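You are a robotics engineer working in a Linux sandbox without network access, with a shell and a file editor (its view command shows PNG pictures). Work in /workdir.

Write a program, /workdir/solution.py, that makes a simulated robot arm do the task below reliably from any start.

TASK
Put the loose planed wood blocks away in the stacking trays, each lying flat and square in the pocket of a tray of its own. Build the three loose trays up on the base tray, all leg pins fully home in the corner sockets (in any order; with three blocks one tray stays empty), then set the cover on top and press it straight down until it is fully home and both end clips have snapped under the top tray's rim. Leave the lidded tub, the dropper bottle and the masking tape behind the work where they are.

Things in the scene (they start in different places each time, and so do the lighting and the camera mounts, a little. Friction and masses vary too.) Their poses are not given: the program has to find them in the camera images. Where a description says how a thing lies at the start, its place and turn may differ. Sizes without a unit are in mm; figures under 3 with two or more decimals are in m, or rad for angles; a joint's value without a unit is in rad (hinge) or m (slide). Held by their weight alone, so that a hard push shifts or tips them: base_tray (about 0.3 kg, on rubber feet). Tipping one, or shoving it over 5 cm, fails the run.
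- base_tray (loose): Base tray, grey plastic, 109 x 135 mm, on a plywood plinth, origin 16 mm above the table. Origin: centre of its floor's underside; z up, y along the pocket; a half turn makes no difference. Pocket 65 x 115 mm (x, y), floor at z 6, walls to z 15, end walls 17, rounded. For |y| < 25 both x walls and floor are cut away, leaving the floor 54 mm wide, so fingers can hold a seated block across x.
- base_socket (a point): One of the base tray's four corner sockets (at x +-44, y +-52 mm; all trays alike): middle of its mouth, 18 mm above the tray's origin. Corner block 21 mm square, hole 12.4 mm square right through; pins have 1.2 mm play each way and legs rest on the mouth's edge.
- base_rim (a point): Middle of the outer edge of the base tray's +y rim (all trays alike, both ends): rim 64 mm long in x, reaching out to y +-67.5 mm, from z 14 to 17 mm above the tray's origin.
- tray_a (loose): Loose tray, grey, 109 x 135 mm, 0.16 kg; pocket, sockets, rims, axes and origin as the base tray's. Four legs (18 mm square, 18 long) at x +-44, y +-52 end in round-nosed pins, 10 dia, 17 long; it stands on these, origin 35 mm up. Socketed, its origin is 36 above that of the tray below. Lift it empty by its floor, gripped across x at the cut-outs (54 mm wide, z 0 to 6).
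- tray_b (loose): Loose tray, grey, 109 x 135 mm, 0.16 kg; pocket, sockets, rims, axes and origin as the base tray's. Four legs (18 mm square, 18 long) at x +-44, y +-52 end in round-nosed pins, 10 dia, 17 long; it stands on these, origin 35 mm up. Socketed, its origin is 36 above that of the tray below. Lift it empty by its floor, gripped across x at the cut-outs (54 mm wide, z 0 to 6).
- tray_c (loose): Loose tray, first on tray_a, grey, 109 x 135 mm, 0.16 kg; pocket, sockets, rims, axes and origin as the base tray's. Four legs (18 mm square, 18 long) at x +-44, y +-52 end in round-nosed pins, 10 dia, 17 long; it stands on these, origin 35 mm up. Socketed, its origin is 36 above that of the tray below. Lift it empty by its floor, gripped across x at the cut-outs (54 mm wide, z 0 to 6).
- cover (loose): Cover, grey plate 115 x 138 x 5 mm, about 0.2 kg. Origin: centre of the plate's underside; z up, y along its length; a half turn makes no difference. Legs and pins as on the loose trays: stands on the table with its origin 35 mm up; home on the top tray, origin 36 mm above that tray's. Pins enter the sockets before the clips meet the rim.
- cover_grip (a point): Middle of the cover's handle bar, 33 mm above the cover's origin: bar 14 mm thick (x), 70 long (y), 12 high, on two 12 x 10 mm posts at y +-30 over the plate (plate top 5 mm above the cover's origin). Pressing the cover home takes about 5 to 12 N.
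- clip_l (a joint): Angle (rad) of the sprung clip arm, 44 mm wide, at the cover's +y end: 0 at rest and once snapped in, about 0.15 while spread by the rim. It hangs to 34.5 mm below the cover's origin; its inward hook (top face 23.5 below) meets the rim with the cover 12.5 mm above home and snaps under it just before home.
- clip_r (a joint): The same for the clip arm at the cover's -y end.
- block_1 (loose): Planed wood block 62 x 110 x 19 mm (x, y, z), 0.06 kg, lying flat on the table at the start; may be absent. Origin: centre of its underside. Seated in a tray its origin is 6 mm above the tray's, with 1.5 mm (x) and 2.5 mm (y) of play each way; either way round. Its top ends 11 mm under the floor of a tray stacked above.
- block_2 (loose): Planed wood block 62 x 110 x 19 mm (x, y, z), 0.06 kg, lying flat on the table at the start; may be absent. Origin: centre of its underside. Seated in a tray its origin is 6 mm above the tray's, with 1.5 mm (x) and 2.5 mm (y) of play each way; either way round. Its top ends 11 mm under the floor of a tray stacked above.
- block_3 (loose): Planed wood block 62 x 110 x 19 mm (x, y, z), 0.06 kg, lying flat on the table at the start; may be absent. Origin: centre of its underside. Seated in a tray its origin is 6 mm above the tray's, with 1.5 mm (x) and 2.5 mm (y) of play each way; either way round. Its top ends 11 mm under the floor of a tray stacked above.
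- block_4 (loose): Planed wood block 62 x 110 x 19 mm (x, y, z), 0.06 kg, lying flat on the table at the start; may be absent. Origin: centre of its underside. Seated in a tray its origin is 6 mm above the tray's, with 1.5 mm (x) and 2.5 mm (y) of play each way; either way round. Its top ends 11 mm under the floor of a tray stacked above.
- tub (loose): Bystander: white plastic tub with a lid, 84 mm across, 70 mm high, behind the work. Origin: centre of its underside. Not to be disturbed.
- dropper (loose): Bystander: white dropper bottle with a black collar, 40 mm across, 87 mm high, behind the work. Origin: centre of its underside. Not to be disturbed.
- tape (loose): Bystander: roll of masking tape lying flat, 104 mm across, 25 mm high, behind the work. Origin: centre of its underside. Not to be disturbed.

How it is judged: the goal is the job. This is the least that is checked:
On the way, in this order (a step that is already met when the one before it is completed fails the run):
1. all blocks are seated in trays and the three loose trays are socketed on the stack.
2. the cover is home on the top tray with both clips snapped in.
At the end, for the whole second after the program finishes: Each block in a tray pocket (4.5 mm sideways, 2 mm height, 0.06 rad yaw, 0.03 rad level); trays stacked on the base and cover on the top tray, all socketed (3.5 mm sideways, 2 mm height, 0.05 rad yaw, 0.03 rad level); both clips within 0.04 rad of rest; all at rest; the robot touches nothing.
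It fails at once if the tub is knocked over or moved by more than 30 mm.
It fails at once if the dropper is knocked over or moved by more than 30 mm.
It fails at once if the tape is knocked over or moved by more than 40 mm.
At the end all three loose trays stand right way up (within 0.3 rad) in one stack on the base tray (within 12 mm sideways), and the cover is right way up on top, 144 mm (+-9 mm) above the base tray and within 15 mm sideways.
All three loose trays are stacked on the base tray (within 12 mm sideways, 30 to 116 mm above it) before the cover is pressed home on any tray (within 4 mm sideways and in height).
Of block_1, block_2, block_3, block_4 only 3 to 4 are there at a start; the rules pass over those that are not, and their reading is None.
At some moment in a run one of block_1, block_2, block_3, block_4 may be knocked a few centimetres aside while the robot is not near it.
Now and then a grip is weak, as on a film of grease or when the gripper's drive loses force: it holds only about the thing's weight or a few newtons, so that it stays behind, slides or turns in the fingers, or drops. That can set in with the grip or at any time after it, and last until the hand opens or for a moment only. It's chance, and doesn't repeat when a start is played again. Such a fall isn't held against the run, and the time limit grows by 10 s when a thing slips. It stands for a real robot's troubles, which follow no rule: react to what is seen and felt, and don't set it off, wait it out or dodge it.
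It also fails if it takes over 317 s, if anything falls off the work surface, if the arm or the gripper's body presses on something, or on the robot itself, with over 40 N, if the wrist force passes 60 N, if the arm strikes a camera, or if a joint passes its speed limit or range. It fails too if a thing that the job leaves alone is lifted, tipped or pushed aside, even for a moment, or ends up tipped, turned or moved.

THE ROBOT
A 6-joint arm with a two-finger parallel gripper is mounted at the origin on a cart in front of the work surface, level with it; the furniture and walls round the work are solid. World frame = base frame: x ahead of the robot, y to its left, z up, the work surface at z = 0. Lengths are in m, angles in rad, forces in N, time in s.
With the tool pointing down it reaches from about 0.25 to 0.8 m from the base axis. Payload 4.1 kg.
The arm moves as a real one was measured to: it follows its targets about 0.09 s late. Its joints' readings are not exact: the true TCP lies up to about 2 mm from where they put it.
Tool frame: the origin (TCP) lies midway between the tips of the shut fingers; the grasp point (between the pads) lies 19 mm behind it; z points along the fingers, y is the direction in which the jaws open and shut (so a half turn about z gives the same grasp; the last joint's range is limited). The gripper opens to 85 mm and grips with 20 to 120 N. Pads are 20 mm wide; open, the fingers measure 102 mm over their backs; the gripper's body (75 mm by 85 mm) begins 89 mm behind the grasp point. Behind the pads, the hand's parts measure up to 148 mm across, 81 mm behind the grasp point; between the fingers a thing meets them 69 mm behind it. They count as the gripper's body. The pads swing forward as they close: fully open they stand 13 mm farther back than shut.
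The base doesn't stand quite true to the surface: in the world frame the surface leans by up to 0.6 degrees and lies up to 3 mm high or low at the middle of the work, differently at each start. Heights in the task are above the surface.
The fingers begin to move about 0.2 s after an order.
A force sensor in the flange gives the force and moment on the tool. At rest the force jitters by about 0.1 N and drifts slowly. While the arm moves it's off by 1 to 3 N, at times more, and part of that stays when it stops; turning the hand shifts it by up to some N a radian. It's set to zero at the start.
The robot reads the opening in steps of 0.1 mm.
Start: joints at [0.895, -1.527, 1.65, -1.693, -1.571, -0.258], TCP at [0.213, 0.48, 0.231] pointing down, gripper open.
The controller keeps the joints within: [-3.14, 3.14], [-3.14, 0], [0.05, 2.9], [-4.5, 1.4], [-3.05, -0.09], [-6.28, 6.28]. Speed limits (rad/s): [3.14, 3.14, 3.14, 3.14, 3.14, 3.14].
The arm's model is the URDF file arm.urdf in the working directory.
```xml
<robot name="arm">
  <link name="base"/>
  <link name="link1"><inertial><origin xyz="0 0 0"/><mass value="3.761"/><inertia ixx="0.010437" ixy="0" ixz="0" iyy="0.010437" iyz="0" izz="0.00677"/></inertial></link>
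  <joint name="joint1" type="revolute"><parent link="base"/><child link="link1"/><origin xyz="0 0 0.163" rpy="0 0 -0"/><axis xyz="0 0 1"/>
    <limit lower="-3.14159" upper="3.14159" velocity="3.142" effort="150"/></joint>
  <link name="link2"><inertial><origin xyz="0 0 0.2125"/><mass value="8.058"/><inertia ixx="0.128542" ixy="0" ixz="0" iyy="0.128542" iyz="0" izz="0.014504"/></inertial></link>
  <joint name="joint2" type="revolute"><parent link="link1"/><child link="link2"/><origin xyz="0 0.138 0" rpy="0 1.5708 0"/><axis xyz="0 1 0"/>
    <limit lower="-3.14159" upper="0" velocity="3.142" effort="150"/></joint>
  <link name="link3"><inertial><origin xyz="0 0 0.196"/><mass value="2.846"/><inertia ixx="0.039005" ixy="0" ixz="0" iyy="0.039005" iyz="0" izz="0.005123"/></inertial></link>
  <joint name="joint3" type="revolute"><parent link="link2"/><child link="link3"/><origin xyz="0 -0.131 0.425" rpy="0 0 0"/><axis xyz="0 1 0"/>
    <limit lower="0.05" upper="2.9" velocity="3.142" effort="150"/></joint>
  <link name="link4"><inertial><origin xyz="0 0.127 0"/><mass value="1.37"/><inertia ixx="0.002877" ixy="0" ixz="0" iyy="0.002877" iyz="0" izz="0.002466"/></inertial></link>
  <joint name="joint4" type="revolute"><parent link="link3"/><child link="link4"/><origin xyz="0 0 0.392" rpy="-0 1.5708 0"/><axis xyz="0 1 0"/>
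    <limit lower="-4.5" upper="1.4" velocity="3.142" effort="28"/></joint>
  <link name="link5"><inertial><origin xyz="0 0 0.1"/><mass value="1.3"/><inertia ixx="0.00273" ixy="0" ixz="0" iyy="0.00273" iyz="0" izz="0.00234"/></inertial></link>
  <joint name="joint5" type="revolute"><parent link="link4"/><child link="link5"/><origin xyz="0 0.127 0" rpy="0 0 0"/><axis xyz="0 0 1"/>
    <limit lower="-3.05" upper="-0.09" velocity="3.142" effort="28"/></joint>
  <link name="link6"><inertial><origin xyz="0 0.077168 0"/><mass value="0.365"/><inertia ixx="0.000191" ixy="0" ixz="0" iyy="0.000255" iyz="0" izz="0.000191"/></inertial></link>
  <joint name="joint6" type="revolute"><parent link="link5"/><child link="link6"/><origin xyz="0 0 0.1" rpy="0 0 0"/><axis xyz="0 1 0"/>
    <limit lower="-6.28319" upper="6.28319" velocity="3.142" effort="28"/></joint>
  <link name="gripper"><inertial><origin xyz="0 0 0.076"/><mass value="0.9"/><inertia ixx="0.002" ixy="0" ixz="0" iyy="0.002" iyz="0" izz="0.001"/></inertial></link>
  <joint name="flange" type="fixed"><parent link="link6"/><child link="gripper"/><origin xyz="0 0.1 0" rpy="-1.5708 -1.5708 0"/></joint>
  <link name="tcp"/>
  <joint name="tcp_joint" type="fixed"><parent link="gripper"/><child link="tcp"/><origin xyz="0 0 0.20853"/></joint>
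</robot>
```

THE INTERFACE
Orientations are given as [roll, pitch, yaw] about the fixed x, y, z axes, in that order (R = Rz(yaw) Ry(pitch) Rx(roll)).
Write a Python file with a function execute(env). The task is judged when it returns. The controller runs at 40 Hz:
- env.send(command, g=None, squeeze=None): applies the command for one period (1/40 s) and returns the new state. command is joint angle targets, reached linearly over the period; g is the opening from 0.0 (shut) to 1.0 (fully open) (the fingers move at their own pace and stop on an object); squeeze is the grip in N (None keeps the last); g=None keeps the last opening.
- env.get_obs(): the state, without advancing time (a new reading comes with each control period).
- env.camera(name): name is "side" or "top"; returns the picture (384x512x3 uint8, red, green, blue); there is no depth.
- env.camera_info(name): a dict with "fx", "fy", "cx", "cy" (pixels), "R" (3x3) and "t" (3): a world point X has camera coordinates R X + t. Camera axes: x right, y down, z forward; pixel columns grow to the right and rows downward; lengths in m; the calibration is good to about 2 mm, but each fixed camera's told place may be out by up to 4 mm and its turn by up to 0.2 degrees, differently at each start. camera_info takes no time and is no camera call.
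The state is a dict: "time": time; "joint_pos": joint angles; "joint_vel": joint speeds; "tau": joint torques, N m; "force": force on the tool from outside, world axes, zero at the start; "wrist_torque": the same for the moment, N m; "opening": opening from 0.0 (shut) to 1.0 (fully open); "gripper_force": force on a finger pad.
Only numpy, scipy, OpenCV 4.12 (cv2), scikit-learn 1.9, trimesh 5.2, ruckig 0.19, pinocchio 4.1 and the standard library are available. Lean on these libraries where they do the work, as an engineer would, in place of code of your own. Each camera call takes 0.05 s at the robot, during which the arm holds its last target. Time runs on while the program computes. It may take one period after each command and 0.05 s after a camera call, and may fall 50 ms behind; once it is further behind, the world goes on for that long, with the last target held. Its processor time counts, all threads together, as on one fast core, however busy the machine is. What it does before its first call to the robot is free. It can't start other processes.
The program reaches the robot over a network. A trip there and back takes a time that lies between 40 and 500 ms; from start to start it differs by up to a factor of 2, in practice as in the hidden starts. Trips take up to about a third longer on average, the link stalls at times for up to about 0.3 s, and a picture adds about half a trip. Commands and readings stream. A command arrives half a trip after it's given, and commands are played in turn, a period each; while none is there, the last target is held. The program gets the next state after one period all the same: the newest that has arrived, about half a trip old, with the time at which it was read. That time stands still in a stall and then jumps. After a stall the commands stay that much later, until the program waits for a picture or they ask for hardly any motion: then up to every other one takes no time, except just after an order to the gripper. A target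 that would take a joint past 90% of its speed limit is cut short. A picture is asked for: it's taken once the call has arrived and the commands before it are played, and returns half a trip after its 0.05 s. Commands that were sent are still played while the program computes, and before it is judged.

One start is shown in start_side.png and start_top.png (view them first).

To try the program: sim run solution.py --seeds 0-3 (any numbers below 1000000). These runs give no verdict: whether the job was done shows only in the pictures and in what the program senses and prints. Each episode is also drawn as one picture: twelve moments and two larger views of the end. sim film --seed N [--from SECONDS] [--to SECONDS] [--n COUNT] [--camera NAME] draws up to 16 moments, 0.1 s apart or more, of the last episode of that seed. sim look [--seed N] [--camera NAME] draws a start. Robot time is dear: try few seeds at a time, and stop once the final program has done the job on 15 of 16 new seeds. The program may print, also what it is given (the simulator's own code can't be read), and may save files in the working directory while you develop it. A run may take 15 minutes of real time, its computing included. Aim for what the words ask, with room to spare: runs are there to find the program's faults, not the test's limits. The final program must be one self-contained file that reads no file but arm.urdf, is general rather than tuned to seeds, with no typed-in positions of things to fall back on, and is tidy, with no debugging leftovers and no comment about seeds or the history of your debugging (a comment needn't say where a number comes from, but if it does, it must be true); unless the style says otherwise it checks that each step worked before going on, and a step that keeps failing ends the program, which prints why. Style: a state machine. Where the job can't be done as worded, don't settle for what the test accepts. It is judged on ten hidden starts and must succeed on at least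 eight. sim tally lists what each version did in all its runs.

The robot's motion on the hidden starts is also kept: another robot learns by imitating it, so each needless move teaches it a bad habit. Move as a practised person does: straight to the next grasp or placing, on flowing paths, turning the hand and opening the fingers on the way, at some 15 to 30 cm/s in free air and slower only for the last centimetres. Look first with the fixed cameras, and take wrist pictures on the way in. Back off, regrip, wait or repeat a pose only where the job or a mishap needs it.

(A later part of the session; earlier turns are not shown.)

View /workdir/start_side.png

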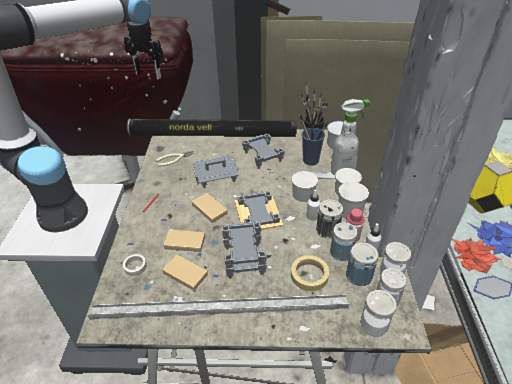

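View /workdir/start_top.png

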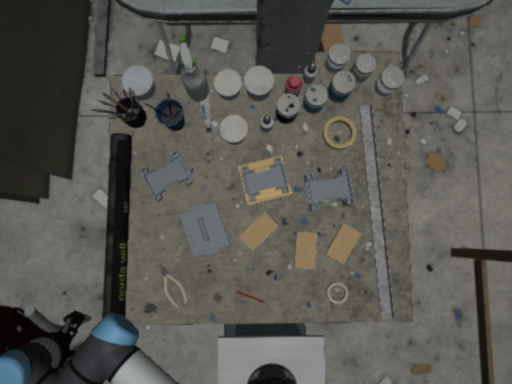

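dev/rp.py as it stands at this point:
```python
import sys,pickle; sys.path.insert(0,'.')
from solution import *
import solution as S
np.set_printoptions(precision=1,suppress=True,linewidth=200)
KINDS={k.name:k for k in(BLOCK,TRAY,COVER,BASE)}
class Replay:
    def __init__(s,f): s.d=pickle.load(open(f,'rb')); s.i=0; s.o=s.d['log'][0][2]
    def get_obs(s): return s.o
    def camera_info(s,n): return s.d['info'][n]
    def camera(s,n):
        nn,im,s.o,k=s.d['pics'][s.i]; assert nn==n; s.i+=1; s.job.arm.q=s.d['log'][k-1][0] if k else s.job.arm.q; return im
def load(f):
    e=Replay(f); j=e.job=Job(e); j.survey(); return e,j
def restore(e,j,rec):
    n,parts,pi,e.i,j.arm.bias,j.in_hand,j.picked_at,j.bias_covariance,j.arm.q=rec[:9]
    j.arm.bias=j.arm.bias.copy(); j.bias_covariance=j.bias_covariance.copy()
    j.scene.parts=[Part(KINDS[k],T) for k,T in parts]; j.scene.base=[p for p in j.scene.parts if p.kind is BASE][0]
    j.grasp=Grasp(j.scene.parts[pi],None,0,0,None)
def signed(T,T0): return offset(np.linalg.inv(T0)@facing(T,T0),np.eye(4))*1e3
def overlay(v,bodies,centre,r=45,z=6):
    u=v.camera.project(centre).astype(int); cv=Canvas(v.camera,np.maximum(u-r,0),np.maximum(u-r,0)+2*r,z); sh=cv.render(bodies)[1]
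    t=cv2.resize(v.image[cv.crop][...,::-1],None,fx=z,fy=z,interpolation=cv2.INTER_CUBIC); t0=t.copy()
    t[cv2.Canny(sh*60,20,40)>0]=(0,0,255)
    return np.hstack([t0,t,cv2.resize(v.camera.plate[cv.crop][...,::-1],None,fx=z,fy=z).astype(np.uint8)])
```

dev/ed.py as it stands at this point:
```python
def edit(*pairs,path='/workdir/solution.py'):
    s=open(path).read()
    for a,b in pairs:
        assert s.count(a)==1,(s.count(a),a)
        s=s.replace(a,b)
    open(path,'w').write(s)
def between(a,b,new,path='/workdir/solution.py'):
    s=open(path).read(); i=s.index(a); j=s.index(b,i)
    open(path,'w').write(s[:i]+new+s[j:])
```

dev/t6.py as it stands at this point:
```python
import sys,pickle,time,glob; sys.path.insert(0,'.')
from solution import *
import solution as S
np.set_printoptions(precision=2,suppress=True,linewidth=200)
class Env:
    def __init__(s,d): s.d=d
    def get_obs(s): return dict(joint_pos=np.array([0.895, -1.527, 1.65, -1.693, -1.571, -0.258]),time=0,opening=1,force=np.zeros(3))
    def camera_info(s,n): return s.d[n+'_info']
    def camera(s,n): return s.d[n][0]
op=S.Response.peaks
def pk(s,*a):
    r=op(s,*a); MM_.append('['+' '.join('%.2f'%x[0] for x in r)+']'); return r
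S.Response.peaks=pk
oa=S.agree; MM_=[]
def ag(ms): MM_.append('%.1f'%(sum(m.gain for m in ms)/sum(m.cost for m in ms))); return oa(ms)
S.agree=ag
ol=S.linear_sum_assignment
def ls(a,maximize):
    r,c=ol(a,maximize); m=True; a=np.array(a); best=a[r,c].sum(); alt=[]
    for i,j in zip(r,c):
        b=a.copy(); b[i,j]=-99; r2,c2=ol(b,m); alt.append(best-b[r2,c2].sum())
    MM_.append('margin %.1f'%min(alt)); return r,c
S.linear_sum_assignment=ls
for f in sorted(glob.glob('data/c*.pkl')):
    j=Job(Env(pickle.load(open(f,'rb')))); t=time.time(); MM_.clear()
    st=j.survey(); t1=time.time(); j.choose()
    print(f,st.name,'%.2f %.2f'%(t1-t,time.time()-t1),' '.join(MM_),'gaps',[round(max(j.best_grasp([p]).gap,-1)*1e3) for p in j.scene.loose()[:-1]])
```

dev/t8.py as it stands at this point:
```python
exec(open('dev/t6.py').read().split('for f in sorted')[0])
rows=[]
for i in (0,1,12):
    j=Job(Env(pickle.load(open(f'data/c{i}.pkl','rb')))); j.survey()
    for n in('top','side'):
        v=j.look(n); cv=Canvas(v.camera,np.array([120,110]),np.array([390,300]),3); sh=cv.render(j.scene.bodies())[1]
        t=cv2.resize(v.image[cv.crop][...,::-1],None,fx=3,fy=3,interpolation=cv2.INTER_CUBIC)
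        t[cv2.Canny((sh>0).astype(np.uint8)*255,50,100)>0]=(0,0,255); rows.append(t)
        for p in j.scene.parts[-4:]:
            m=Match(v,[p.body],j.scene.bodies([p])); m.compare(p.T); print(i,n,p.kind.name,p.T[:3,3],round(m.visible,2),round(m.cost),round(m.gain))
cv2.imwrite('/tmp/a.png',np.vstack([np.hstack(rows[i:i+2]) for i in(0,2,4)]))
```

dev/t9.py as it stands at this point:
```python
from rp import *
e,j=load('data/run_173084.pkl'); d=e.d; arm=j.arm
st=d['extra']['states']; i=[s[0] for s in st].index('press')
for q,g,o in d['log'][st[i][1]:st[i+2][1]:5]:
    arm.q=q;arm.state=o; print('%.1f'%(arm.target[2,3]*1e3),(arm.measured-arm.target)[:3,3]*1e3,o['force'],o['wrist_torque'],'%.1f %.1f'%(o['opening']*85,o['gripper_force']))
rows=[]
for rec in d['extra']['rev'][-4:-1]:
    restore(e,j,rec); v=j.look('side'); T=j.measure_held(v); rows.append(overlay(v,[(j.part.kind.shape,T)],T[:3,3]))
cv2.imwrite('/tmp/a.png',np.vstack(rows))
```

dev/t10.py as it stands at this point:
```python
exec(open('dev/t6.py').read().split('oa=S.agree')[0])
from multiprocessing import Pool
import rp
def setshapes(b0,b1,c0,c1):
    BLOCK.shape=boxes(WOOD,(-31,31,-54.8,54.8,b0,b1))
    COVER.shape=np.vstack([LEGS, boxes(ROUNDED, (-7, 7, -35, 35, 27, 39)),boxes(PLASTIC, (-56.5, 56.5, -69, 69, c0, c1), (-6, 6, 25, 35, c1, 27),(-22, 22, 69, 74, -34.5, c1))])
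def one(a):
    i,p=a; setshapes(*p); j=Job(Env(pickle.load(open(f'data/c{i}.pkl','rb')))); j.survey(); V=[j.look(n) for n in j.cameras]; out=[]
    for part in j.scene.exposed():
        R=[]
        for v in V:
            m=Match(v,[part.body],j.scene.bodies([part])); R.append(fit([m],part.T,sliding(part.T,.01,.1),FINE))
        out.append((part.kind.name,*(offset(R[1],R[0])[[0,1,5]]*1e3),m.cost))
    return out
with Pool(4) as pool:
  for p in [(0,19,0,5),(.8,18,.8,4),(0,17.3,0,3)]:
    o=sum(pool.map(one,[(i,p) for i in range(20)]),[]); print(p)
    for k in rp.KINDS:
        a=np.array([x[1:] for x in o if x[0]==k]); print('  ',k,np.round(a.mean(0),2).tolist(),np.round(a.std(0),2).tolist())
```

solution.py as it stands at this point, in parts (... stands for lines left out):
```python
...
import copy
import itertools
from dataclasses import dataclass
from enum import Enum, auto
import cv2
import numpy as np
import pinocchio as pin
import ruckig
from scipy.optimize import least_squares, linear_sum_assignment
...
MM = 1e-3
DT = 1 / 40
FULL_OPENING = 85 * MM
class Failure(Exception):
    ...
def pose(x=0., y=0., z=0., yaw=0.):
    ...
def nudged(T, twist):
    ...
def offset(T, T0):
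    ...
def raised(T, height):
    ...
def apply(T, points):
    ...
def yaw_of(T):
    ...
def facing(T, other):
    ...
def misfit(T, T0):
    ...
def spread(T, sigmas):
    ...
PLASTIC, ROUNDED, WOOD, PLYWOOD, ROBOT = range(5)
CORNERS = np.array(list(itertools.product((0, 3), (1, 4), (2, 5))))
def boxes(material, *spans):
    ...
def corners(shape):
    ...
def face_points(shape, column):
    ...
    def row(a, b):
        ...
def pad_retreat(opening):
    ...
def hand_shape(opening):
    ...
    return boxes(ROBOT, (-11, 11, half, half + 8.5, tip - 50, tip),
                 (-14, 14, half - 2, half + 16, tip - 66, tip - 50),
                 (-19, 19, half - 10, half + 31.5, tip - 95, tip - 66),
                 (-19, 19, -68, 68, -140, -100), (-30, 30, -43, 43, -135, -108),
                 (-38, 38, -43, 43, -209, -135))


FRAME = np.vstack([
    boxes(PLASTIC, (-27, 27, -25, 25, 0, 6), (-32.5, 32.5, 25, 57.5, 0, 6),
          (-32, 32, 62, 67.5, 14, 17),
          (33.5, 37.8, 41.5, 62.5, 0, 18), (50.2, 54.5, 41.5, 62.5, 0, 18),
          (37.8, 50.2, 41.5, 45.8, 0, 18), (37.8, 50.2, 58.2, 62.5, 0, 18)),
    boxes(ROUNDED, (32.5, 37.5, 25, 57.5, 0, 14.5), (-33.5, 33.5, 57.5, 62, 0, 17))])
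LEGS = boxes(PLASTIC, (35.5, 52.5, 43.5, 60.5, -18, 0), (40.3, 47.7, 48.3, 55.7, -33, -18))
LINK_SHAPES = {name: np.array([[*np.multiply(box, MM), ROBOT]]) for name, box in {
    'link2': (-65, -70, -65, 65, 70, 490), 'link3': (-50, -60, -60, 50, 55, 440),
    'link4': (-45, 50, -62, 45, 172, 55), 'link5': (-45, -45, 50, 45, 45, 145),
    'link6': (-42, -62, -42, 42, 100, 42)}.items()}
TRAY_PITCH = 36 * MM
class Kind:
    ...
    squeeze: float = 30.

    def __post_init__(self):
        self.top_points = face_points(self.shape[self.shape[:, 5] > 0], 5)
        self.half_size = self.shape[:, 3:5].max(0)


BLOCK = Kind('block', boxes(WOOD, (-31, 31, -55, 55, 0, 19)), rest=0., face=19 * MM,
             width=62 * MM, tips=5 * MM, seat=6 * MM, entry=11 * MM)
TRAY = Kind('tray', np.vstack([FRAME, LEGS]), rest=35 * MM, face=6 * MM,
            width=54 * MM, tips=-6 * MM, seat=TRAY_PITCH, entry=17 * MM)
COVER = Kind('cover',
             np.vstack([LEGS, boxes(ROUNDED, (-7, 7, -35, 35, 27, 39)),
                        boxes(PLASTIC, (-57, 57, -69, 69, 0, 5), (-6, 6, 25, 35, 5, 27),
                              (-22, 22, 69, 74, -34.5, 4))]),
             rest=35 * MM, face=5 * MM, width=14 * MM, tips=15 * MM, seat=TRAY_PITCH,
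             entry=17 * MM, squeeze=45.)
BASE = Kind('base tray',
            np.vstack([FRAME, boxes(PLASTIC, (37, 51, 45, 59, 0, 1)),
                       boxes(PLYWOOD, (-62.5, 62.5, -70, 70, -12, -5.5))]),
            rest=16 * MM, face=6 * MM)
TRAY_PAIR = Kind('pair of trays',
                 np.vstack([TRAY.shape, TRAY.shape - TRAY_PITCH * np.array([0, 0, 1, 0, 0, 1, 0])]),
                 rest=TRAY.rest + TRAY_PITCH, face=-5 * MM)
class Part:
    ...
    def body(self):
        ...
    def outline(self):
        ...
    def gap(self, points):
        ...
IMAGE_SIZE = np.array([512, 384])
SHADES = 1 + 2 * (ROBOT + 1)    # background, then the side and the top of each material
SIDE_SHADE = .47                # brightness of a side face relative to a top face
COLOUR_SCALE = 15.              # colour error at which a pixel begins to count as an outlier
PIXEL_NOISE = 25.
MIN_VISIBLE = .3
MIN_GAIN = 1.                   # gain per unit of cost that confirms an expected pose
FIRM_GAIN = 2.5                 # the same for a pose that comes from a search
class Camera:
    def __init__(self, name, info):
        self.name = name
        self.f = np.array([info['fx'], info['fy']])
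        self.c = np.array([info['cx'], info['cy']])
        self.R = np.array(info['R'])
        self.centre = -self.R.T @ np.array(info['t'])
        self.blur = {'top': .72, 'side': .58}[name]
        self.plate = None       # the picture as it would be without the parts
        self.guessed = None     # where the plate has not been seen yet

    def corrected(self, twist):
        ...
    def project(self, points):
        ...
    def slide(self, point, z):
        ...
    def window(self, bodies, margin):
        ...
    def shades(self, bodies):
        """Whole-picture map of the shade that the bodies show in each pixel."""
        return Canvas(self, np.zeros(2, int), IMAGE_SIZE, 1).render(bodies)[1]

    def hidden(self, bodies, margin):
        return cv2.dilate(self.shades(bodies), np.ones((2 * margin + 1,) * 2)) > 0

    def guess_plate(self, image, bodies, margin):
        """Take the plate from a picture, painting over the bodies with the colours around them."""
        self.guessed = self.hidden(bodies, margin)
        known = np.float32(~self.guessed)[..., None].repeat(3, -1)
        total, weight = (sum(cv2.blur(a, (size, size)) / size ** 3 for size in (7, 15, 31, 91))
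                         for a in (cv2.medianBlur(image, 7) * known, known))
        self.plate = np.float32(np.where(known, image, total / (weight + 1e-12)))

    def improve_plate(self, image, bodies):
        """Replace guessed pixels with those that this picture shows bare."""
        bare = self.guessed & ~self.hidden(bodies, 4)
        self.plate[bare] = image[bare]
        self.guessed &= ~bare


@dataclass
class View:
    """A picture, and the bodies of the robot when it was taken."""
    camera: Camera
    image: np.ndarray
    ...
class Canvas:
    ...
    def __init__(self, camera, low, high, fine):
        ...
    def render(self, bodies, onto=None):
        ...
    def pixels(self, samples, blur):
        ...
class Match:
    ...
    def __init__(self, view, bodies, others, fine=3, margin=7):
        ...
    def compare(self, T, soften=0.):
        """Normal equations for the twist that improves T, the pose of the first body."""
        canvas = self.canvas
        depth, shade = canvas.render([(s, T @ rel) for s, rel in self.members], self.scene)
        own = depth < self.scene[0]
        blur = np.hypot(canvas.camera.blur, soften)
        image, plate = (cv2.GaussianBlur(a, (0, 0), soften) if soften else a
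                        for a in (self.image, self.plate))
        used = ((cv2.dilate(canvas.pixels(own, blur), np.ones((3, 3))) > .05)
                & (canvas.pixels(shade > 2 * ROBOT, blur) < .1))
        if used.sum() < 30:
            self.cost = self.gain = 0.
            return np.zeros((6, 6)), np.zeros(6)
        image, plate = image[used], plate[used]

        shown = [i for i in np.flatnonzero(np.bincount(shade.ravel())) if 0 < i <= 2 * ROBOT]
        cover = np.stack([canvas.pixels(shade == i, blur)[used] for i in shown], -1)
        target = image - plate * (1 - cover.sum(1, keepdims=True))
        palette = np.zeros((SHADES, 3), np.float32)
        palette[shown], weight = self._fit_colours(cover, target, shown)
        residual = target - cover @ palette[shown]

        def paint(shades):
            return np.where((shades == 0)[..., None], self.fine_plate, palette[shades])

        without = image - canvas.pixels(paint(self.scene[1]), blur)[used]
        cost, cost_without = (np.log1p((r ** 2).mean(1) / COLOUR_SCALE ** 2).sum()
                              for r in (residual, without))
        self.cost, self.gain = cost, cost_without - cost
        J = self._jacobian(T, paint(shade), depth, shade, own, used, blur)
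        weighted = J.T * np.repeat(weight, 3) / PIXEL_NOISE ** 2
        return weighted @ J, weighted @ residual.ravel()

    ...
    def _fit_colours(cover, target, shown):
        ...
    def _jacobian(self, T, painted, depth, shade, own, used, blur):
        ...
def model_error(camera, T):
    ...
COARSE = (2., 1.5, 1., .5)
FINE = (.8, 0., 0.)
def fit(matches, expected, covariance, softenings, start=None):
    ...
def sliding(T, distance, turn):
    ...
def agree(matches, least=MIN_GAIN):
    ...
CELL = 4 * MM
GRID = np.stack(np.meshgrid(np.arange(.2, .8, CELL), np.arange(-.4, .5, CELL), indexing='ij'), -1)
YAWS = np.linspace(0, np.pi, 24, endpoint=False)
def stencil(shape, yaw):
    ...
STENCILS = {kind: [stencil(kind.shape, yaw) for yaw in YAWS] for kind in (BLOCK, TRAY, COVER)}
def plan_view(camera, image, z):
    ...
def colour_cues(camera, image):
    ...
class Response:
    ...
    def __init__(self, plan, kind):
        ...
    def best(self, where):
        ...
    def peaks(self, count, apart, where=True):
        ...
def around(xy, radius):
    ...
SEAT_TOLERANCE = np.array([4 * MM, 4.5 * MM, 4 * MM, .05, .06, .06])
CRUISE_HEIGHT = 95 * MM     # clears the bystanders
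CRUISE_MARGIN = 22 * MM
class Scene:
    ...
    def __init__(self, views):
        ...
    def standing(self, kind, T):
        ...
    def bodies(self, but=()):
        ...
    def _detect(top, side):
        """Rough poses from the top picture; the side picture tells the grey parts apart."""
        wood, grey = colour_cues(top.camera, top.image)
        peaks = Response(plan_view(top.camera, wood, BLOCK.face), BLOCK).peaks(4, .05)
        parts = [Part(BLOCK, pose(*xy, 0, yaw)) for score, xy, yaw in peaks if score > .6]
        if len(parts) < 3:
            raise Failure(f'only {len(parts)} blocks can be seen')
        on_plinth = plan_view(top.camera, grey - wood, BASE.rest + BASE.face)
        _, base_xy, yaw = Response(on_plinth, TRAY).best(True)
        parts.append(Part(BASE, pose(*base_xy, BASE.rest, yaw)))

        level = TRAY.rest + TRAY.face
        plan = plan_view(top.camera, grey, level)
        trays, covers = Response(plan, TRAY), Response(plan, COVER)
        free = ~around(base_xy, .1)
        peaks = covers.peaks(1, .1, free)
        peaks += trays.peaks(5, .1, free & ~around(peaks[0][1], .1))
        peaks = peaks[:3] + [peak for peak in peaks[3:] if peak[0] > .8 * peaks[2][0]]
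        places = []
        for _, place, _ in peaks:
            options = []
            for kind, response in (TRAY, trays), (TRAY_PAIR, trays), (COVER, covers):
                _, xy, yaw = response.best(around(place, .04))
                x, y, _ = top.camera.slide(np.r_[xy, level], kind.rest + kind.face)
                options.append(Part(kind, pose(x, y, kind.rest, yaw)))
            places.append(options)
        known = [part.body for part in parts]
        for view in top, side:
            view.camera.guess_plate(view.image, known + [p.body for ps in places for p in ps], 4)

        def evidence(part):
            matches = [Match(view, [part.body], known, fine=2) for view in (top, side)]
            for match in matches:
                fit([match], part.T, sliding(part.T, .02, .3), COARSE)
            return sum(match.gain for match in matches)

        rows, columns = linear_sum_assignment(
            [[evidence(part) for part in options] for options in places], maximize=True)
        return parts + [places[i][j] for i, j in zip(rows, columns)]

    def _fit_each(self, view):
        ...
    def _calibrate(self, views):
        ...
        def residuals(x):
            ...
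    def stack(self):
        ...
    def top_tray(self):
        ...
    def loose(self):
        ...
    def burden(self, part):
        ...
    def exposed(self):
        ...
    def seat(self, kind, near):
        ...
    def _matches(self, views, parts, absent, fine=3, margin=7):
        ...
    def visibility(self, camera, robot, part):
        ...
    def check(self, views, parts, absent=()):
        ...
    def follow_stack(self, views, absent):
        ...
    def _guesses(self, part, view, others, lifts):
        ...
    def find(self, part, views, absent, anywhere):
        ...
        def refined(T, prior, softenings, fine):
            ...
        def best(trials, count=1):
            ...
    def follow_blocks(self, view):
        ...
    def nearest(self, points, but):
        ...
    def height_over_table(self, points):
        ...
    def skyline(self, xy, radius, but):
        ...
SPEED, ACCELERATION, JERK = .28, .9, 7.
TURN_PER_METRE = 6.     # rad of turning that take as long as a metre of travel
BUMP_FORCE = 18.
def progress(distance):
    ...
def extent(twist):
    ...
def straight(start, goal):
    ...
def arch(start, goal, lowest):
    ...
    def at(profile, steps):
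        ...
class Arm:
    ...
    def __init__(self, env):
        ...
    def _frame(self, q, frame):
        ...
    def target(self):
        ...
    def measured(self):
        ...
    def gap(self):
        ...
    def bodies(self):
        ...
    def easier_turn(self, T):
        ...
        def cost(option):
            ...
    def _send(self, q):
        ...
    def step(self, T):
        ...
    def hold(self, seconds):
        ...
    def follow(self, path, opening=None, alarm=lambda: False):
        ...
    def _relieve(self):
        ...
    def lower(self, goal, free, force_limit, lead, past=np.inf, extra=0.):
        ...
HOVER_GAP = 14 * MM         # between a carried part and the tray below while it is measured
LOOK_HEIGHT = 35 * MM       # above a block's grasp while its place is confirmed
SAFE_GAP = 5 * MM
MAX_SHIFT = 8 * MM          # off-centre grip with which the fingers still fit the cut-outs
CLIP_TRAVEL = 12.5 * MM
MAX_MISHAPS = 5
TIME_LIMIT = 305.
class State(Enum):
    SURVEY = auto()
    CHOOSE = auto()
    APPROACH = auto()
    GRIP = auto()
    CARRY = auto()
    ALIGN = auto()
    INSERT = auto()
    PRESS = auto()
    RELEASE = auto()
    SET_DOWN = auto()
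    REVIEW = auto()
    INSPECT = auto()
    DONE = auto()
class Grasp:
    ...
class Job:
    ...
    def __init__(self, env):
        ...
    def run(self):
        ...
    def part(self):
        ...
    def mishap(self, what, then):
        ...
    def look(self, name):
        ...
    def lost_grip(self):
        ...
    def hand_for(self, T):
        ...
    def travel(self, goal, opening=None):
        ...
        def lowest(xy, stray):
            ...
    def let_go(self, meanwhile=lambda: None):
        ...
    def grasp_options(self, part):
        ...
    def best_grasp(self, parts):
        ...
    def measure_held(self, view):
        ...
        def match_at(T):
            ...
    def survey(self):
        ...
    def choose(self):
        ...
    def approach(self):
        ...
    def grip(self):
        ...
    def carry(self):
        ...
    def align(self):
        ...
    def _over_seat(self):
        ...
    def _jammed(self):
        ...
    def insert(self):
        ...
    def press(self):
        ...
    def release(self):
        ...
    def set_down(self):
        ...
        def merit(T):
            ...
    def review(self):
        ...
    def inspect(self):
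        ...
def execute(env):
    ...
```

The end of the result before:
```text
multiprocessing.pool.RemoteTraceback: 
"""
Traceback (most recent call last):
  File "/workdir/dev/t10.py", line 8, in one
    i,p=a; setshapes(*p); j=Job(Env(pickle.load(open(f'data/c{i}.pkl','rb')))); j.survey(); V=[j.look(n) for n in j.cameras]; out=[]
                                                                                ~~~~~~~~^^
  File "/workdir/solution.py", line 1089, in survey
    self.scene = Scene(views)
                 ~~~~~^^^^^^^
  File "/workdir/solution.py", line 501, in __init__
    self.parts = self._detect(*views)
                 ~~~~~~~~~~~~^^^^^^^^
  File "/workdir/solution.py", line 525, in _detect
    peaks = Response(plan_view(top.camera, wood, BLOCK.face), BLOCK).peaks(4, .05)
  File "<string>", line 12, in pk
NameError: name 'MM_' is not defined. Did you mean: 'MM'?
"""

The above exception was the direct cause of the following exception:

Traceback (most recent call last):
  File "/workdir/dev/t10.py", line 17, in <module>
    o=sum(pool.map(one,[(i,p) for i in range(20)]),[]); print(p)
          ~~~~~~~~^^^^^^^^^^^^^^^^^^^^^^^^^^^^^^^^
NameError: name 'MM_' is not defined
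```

```bash
cd /workdir; wc -l solution.py; grep -n "def \|^class " solution.py | awk '{print $2,$3}' | sort | uniq -d; sed -i "1s/oa=S.agree/op=S.Resp/" dev/t10.py; OMP_NUM_THREADS=1 python dev/t10.py
```

```text
1307 solution.py
def __init__(self,
(0, 19, 0, 5)
   block [0.06, -0.17, 1.28, 112.21] [0.31, 0.35, 7.6, 33.84]
   tray [-0.06, -0.1, 0.92, 263.0] [0.24, 0.76, 6.19, 101.09]
   cover [-0.16, 1.41, 0.67, 325.1] [0.35, 1.65, 8.78, 130.3]
   base tray [0.0, -0.12, -0.35, 322.56] [0.28, 0.39, 2.36, 58.29]
(0.8, 18, 0.8, 4)
   block [0.06, -0.09, 1.77, 99.19] [0.3, 0.35, 7.32, 33.17]
   tray [-0.04, -0.24, 1.26, 263.47] [0.26, 0.73, 6.21, 101.52]
   cover [-0.2, 1.68, 0.72, 307.25] [0.37, 1.77, 8.35, 130.5]
   base tray [0.03, -0.23, -0.26, 321.72] [0.27, 0.37, 2.29, 58.33]
(0, 17.3, 0, 3)
   block [0.06, 0.03, 2.71, 99.71] [0.3, 0.41, 7.32, 33.29]
   tray [0.02, -0.39, 1.32, 265.19] [0.26, 0.74, 6.12, 101.52]
   cover [-0.24, 1.73, 1.53, 300.11] [0.37, 1.74, 8.63, 130.32]
   base tray [0.06, -0.36, -0.19, 321.76] [0.25, 0.4, 2.25, 58.45]
```

```bash
cd /workdir; cat > dev/t11.py <<'E'
exec(open('dev/t6.py').read().split('op=S.Resp')[0])
import rp
from multiprocessing import Pool
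def one(i):
    j=Job(Env(pickle.load(open(f'data/c{i}.pkl','rb')))); j.survey(); V=[j.look(n) for n in j.cameras]; out=[]
    for part in j.scene.exposed():
        if part.kind not in(TRAY,COVER): continue
        R=[]
        for v in V:
            m=Match(v,[part.body],j.scene.bodies([part])); R.append(fit([m],part.T,sliding(part.T,.01,.1),FINE))
        out.append((offset(R[1],R[0])[1]*1e3,i,part.kind.name,part.T[:2,3].tolist(),np.vstack([rp.overlay(v,[(part.kind.shape,T)],T[:3,3],35,5) for v,T in zip(V,R)][1:])))
    return out
with Pool(4) as pool: o=sorted(sum(pool.map(one,range(20)),[]),key=lambda x:-abs(x[0]))
for x in o[:22]: print(round(x[0],1),x[1:3],np.round(x[3],2))
cv2.imwrite('/tmp/a.png',np.vstack([x[4] for x in o[:4]]))
E
OMP_NUM_THREADS=1 python dev/t11.py
```

View /tmp/a.png

```text
6.9 (13, 'cover') [0.6 0.3]
4.8 (7, 'cover') [0.4 0.3]
-4.0 (17, 'tray') [0.7 0.4]
3.5 (6, 'cover') [0.4 0.3]
2.9 (3, 'cover') [0.5 0.3]
2.4 (17, 'cover') [0.6 0.3]
2.2 (4, 'cover') [0.6 0.3]
1.9 (16, 'cover') [0.6 0.3]
1.4 (8, 'cover') [0.5 0.3]
1.3 (1, 'cover') [ 0.6 -0.1]
1.2 (11, 'tray') [0.5 0.3]
0.8 (2, 'cover') [0.4 0.2]
0.7 (1, 'tray') [0.5 0.3]
-0.6 (6, 'tray') [0.6 0.2]
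0.6 (18, 'cover') [0.6 0.2]
0.6 (12, 'tray') [0.5 0.3]
-0.6 (18, 'tray') [0.5 0.3]
-0.6 (16, 'tray') [0.4 0.2]
0.6 (0, 'cover') [0.6 0.3]
-0.5 (10, 'tray') [0.7 0.2]
0.5 (7, 'tray') [ 0.6 -0.2]
0.5 (10, 'cover') [0.5 0.3]
```

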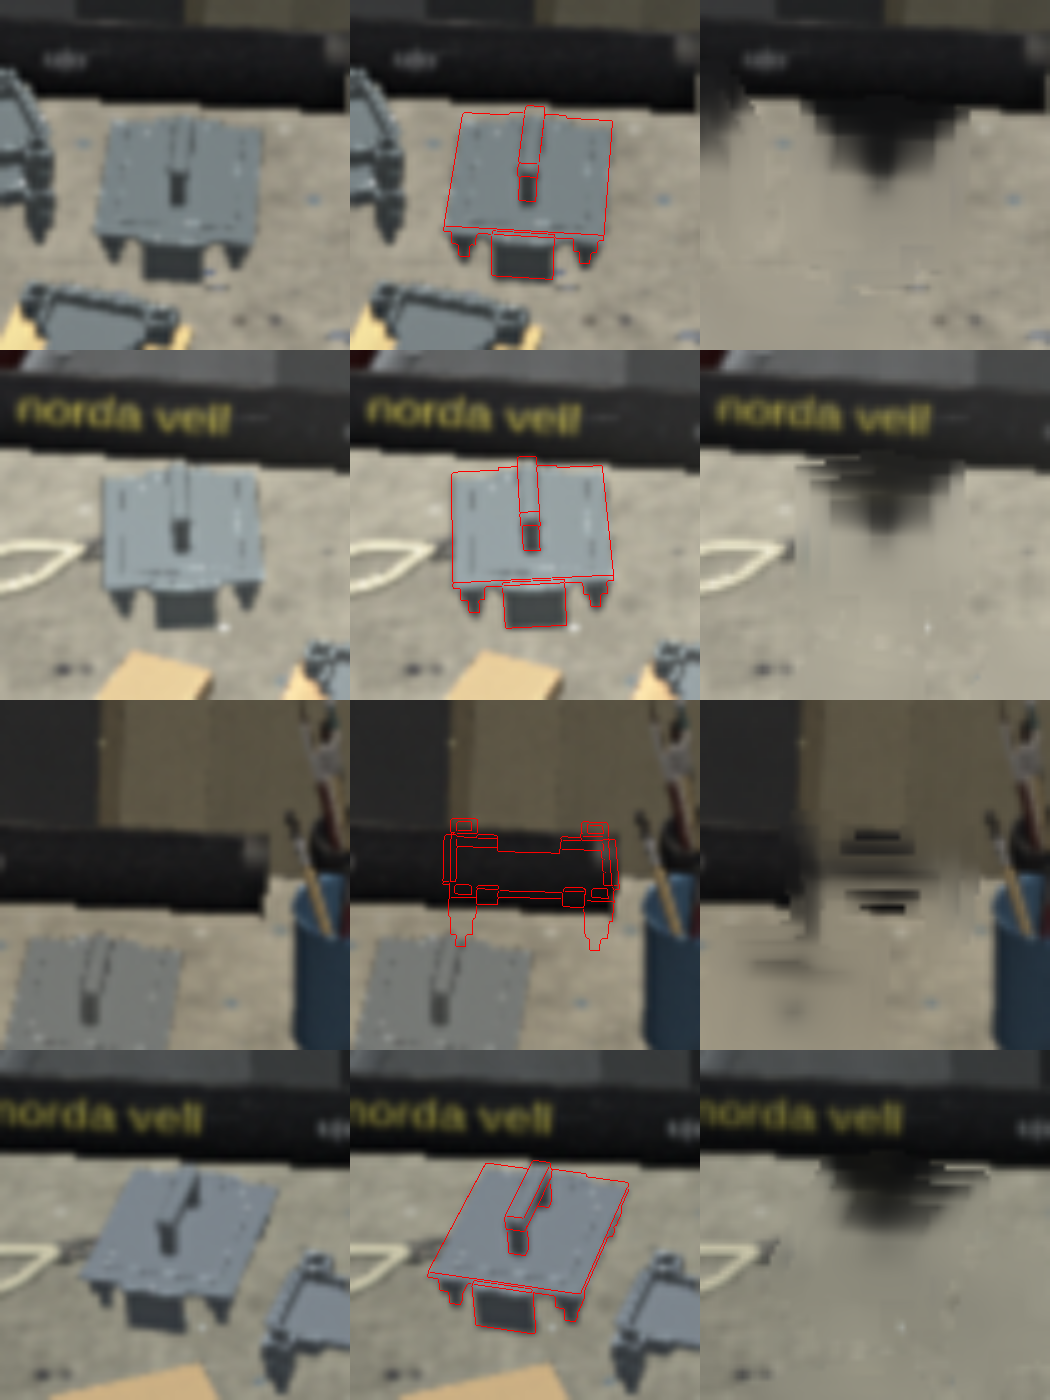

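```bash
cd /workdir; python - <<'E'
import sys; sys.path.insert(0,'dev')
from ed import *
between("    def guess_plate","    def improve_plate",'''    def guess_plate(self, image, bodies, margin):
        """Take the plate from a picture, painting over the bodies with the table's colour."""
        self.guessed = self.hidden(bodies, margin)
        smooth = np.float32(cv2.medianBlur(image, 5))
        around_them = (cv2.dilate(np.uint8(self.guessed), np.ones((15, 15))) > 0) & ~self.guessed
        light = smooth.mean(-1)
        clutter = (np.abs(light / np.median(light[around_them]) - 1) > .3) & ~self.guessed
        table = np.float32(~self.guessed & ~clutter)[..., None].repeat(3, -1)
        total, weight = (cv2.blur(a, (11, 11)) + .01 * cv2.blur(a, (91, 91))
                         for a in (smooth * table, table))
        self.plate = np.where(self.guessed[..., None], total / (weight + 1e-9), image)
        clutter = cv2.morphologyEx(np.uint8(clutter), cv2.MORPH_OPEN, np.ones((5, 5)))
        self.unsure = self.guessed & (cv2.dilate(clutter, np.ones((2 * margin + 9,) * 2)) > 0)

''')
edit(("        self.guessed &= ~bare\n","        self.guessed &= ~bare\n        self.unsure &= ~bare\n"),
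("        self.guessed = None     # where the plate has not been seen yet\n","        self.guessed = None     # where the plate has not been seen yet\n        self.unsure = None      # where it is guessed, and may be clutter rather than table\n"),
("""                & (canvas.pixels(shade > 2 * ROBOT, blur) < .1))
""","""                & (canvas.pixels(shade > 2 * ROBOT, blur) < .1)
                & ~(canvas.camera.unsure[canvas.crop] & (canvas.pixels(shade == 0, blur) > .05)))
"""),
("""        plan = plan_view(top.camera, grey, level)
""","""        light = plan_view(top.camera, top.image.mean(-1), level)
        light /= np.median(light[around(base_xy, .02)])
        plan = plan_view(top.camera, grey, level) * (light > .55) * (light < 1.5)
"""),
("boxes(WOOD, (-31, 31, -55, 55, 0, 19))","boxes(WOOD, (-31, 31, -54.8, 54.8, .8, 18))"),
("(-57, 57, -69, 69, 0, 5), (-6, 6, 25, 35, 5, 27)","(-56.5, 56.5, -69, 69, .8, 4.5), (-6, 6, 25, 35, 4, 27)"),
("FRAME = np.vstack([","# Boxes stand in for parts with rounded edges, so some are a little under the nominal size.\nFRAME = np.vstack(["),
)
edit(("[(0,19,0,5),(.8,18,.8,4),(0,17.3,0,3)]","[(.8,18,.8,4.5),(.8,18,1.5,5)]"),path='dev/t10.py')
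E
OMP_NUM_THREADS=1 python dev/t11.py | head -8;OMP_NUM_THREADS=1 python dev/t10.py; OMP_NUM_THREADS=1 python dev/t6.py | cut -c1-170
```

```text
1.8 (13, 'cover') [0.6 0.3]
1.5 (17, 'cover') [0.6 0.3]
1.5 (4, 'cover') [0.6 0.3]
1.5 (1, 'cover') [ 0.6 -0.1]
1.3 (16, 'cover') [0.6 0.3]
1.0 (18, 'cover') [0.6 0.2]
-0.9 (16, 'tray') [0.4 0.2]
-0.8 (18, 'tray') [0.5 0.3]
(0.8, 18, 0.8, 4.5)
   block [0.04, -0.03, 2.12, 106.14] [0.29, 0.35, 7.04, 35.23]
   tray [-0.0, -0.15, 0.53, 190.8] [0.18, 0.32, 4.07, 83.64]
   cover [-0.17, 0.62, 1.38, 215.8] [0.37, 0.61, 9.28, 72.32]
   base tray [0.01, -0.19, -0.09, 328.09] [0.25, 0.34, 2.43, 59.61]
(0.8, 18, 1.5, 5)
   block [0.04, -0.02, 2.14, 106.04] [0.29, 0.34, 7.07, 35.12]
   tray [-0.02, -0.14, 0.58, 190.77] [0.19, 0.31, 3.98, 83.76]
   cover [-0.13, 0.54, 1.01, 222.97] [0.37, 0.6, 9.54, 73.08]
   base tray [0.01, -0.15, -0.16, 328.4] [0.26, 0.34, 2.39, 59.86]
data/c0.pkl CHOOSE 3.01 0.02 [1.00 0.97 0.96 0.95] [0.85] [0.82 0.81 0.49 0.47 0.45] margin 1977.6 7.9 15.4 11.4 19.5 21.2 9.2 6.5 5.0 gaps [37, 36, 13, 14, 61, 67, 21]
data/c1.pkl CHOOSE 2.60 0.01 [0.96 0.96 0.95 0.94] [0.80] [0.90 0.77 0.49 0.48 0.46] margin 1854.3 9.2 18.3 25.1 18.4 12.9 9.4 14.1 8.1 gaps [16, 36, 39, 38, 34, 69, 21]
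data/c10.pkl CHOOSE 2.82 0.01 [0.95 0.95 0.95 0.93] [0.87] [0.82 0.79 0.49 0.48 0.45] margin 1264.0 7.5 15.8 13.0 16.1 16.9 5.3 5.0 4.6 gaps [60, 61, 9, 46, 83, 56, 21]
data/c11.pkl CHOOSE 2.61 0.02 [0.97 0.96 0.92 0.44] [0.91] [0.95 0.70 0.50 0.47 0.46] margin 2100.7 10.3 14.2 12.0 22.8 16.6 16.8 6.4 gaps [36, 45, 58, 52, 45, 21]
data/c12.pkl CHOOSE 3.12 0.02 [0.99 0.94 0.94 0.93] [0.78] [0.85 0.75 0.48 0.47 0.47] margin 1681.6 7.7 17.4 31.3 22.3 13.2 6.9 9.4 5.8 gaps [35, 22, 24, 27, 71, 55, 21]
data/c13.pkl CHOOSE 2.84 0.02 [0.97 0.95 0.94 0.44] [0.82] [0.76 0.75 0.49 0.48 0.46] margin 2108.8 9.3 16.1 25.5 20.5 6.6 5.3 7.9 gaps [44, 28, 25, 39, 21, 23]
data/c14.pkl CHOOSE 3.07 0.01 [0.96 0.95 0.94 0.93] [0.88] [0.83 0.70 0.50 0.47 0.46] margin 1821.8 6.6 10.5 13.9 10.9 12.2 5.1 6.8 4.8 gaps [15, 26, 31, 20, 79, 52, 21]
data/c15.pkl CHOOSE 1.95 0.01 [0.96 0.95 0.93 0.42] [0.78] [0.91 0.68 0.45 0.44 0.44] margin 1892.2 8.0 15.2 19.9 14.6 8.0 7.6 5.8 gaps [96, 65, 44, 88, 51, 21]
data/c16.pkl CHOOSE 2.61 0.01 [0.98 0.96 0.93 0.43] [0.84] [0.79 0.76 0.49 0.48 0.45] margin 1919.4 5.7 13.8 12.1 16.8 5.5 3.5 5.2 gaps [28, 46, 5, 64, 21, 88]
data/c17.pkl CHOOSE 2.83 0.01 [0.98 0.97 0.95 0.94] [0.90] [0.93 0.77 0.36 0.34 0.29] margin 1421.0 6.1 15.8 18.6 29.1 17.0 6.1 7.5 4.3 gaps [14, 14, 40, 17, 61, 34, 21]
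data/c18.pkl CHOOSE 2.82 0.02 [0.98 0.97 0.95 0.94] [0.89] [0.96 0.65 0.48 0.47 0.46] margin 1550.1 7.6 13.4 17.5 23.2 16.5 5.6 7.1 3.8 gaps [6, 10, 38, 26, 64, 56, 21]
data/c19.pkl CHOOSE 2.95 0.02 [0.96 0.95 0.94 0.93] [0.85] [0.94 0.84 0.48 0.47 0.46] margin 1852.4 6.6 14.7 27.4 14.5 15.3 7.3 8.3 3.8 gaps [26, 21, 16, 29, 64, 67, 21]
data/c2.pkl CHOOSE 2.26 0.01 [0.97 0.95 0.94 0.47] [0.89] [0.87 0.82 0.49 0.49 0.46] margin 1672.5 6.7 17.8 23.3 20.7 4.1 5.1 5.0 gaps [16, 38, 19, 34, 40, 21]
data/c3.pkl CHOOSE 2.39 0.01 [0.99 0.96 0.95 0.43] [0.90] [0.88 0.72 0.48 0.46 0.41] margin 2013.2 5.0 17.2 15.1 20.0 5.9 7.1 3.3 gaps [54, 46, 39, 64, 67, 21]
data/c4.pkl CHOOSE 2.77 0.36 [0.99 0.98 0.95 0.92] [0.86] [0.84 0.78 0.50 0.49 0.46] margin 2195.5 5.9 16.5 14.8 23.9 17.8 6.2 5.3 5.9 gaps [7, 6, 3, 16, 37, 63, 21]
data/c5.pkl CHOOSE 2.45 0.02 [0.95 0.95 0.93 0.44] [0.90] [0.95 0.70 0.44 0.44 0.43] margin 2308.4 6.7 17.1 15.5 16.4 8.1 7.1 3.6 gaps [7, 53, 22, 64, 61, 21]
data/c6.pkl CHOOSE 2.72 0.02 [0.95 0.94 0.94 0.39] [0.84] [0.82 0.62 0.48 0.48 0.47] margin 1903.9 6.9 22.6 20.4 18.5 9.2 9.1 5.0 gaps [38, 2, 27, 61, 53, 21]
data/c7.pkl CHOOSE 2.72 0.02 [0.96 0.95 0.95 0.94] [0.83] [0.85 0.75 0.47 0.46 0.45] margin 1824.3 8.5 17.5 19.5 16.6 16.8 5.9 7.6 3.5 gaps [19, 16, 21, 36, 81, 55, 21]
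data/c8.pkl CHOOSE 2.78 0.02 [0.96 0.96 0.94 0.94] [0.94] [0.92 0.76 0.22 0.22 0.22] margin 2291.3 4.4 15.3 20.3 24.1 16.4 9.4 4.1 7.1 gaps [25, 11, 31, 24, 51, 24, 21]
data/c9.pkl CHOOSE 2.51 0.02 [0.96 0.94 0.94 0.44] [0.82] [0.90 0.78 0.45 0.44 0.41] margin 1952.3 7.2 23.9 19.0 14.3 7.1 12.8 3.5 gaps [39, 41, 60, 80, 44, 21]
```

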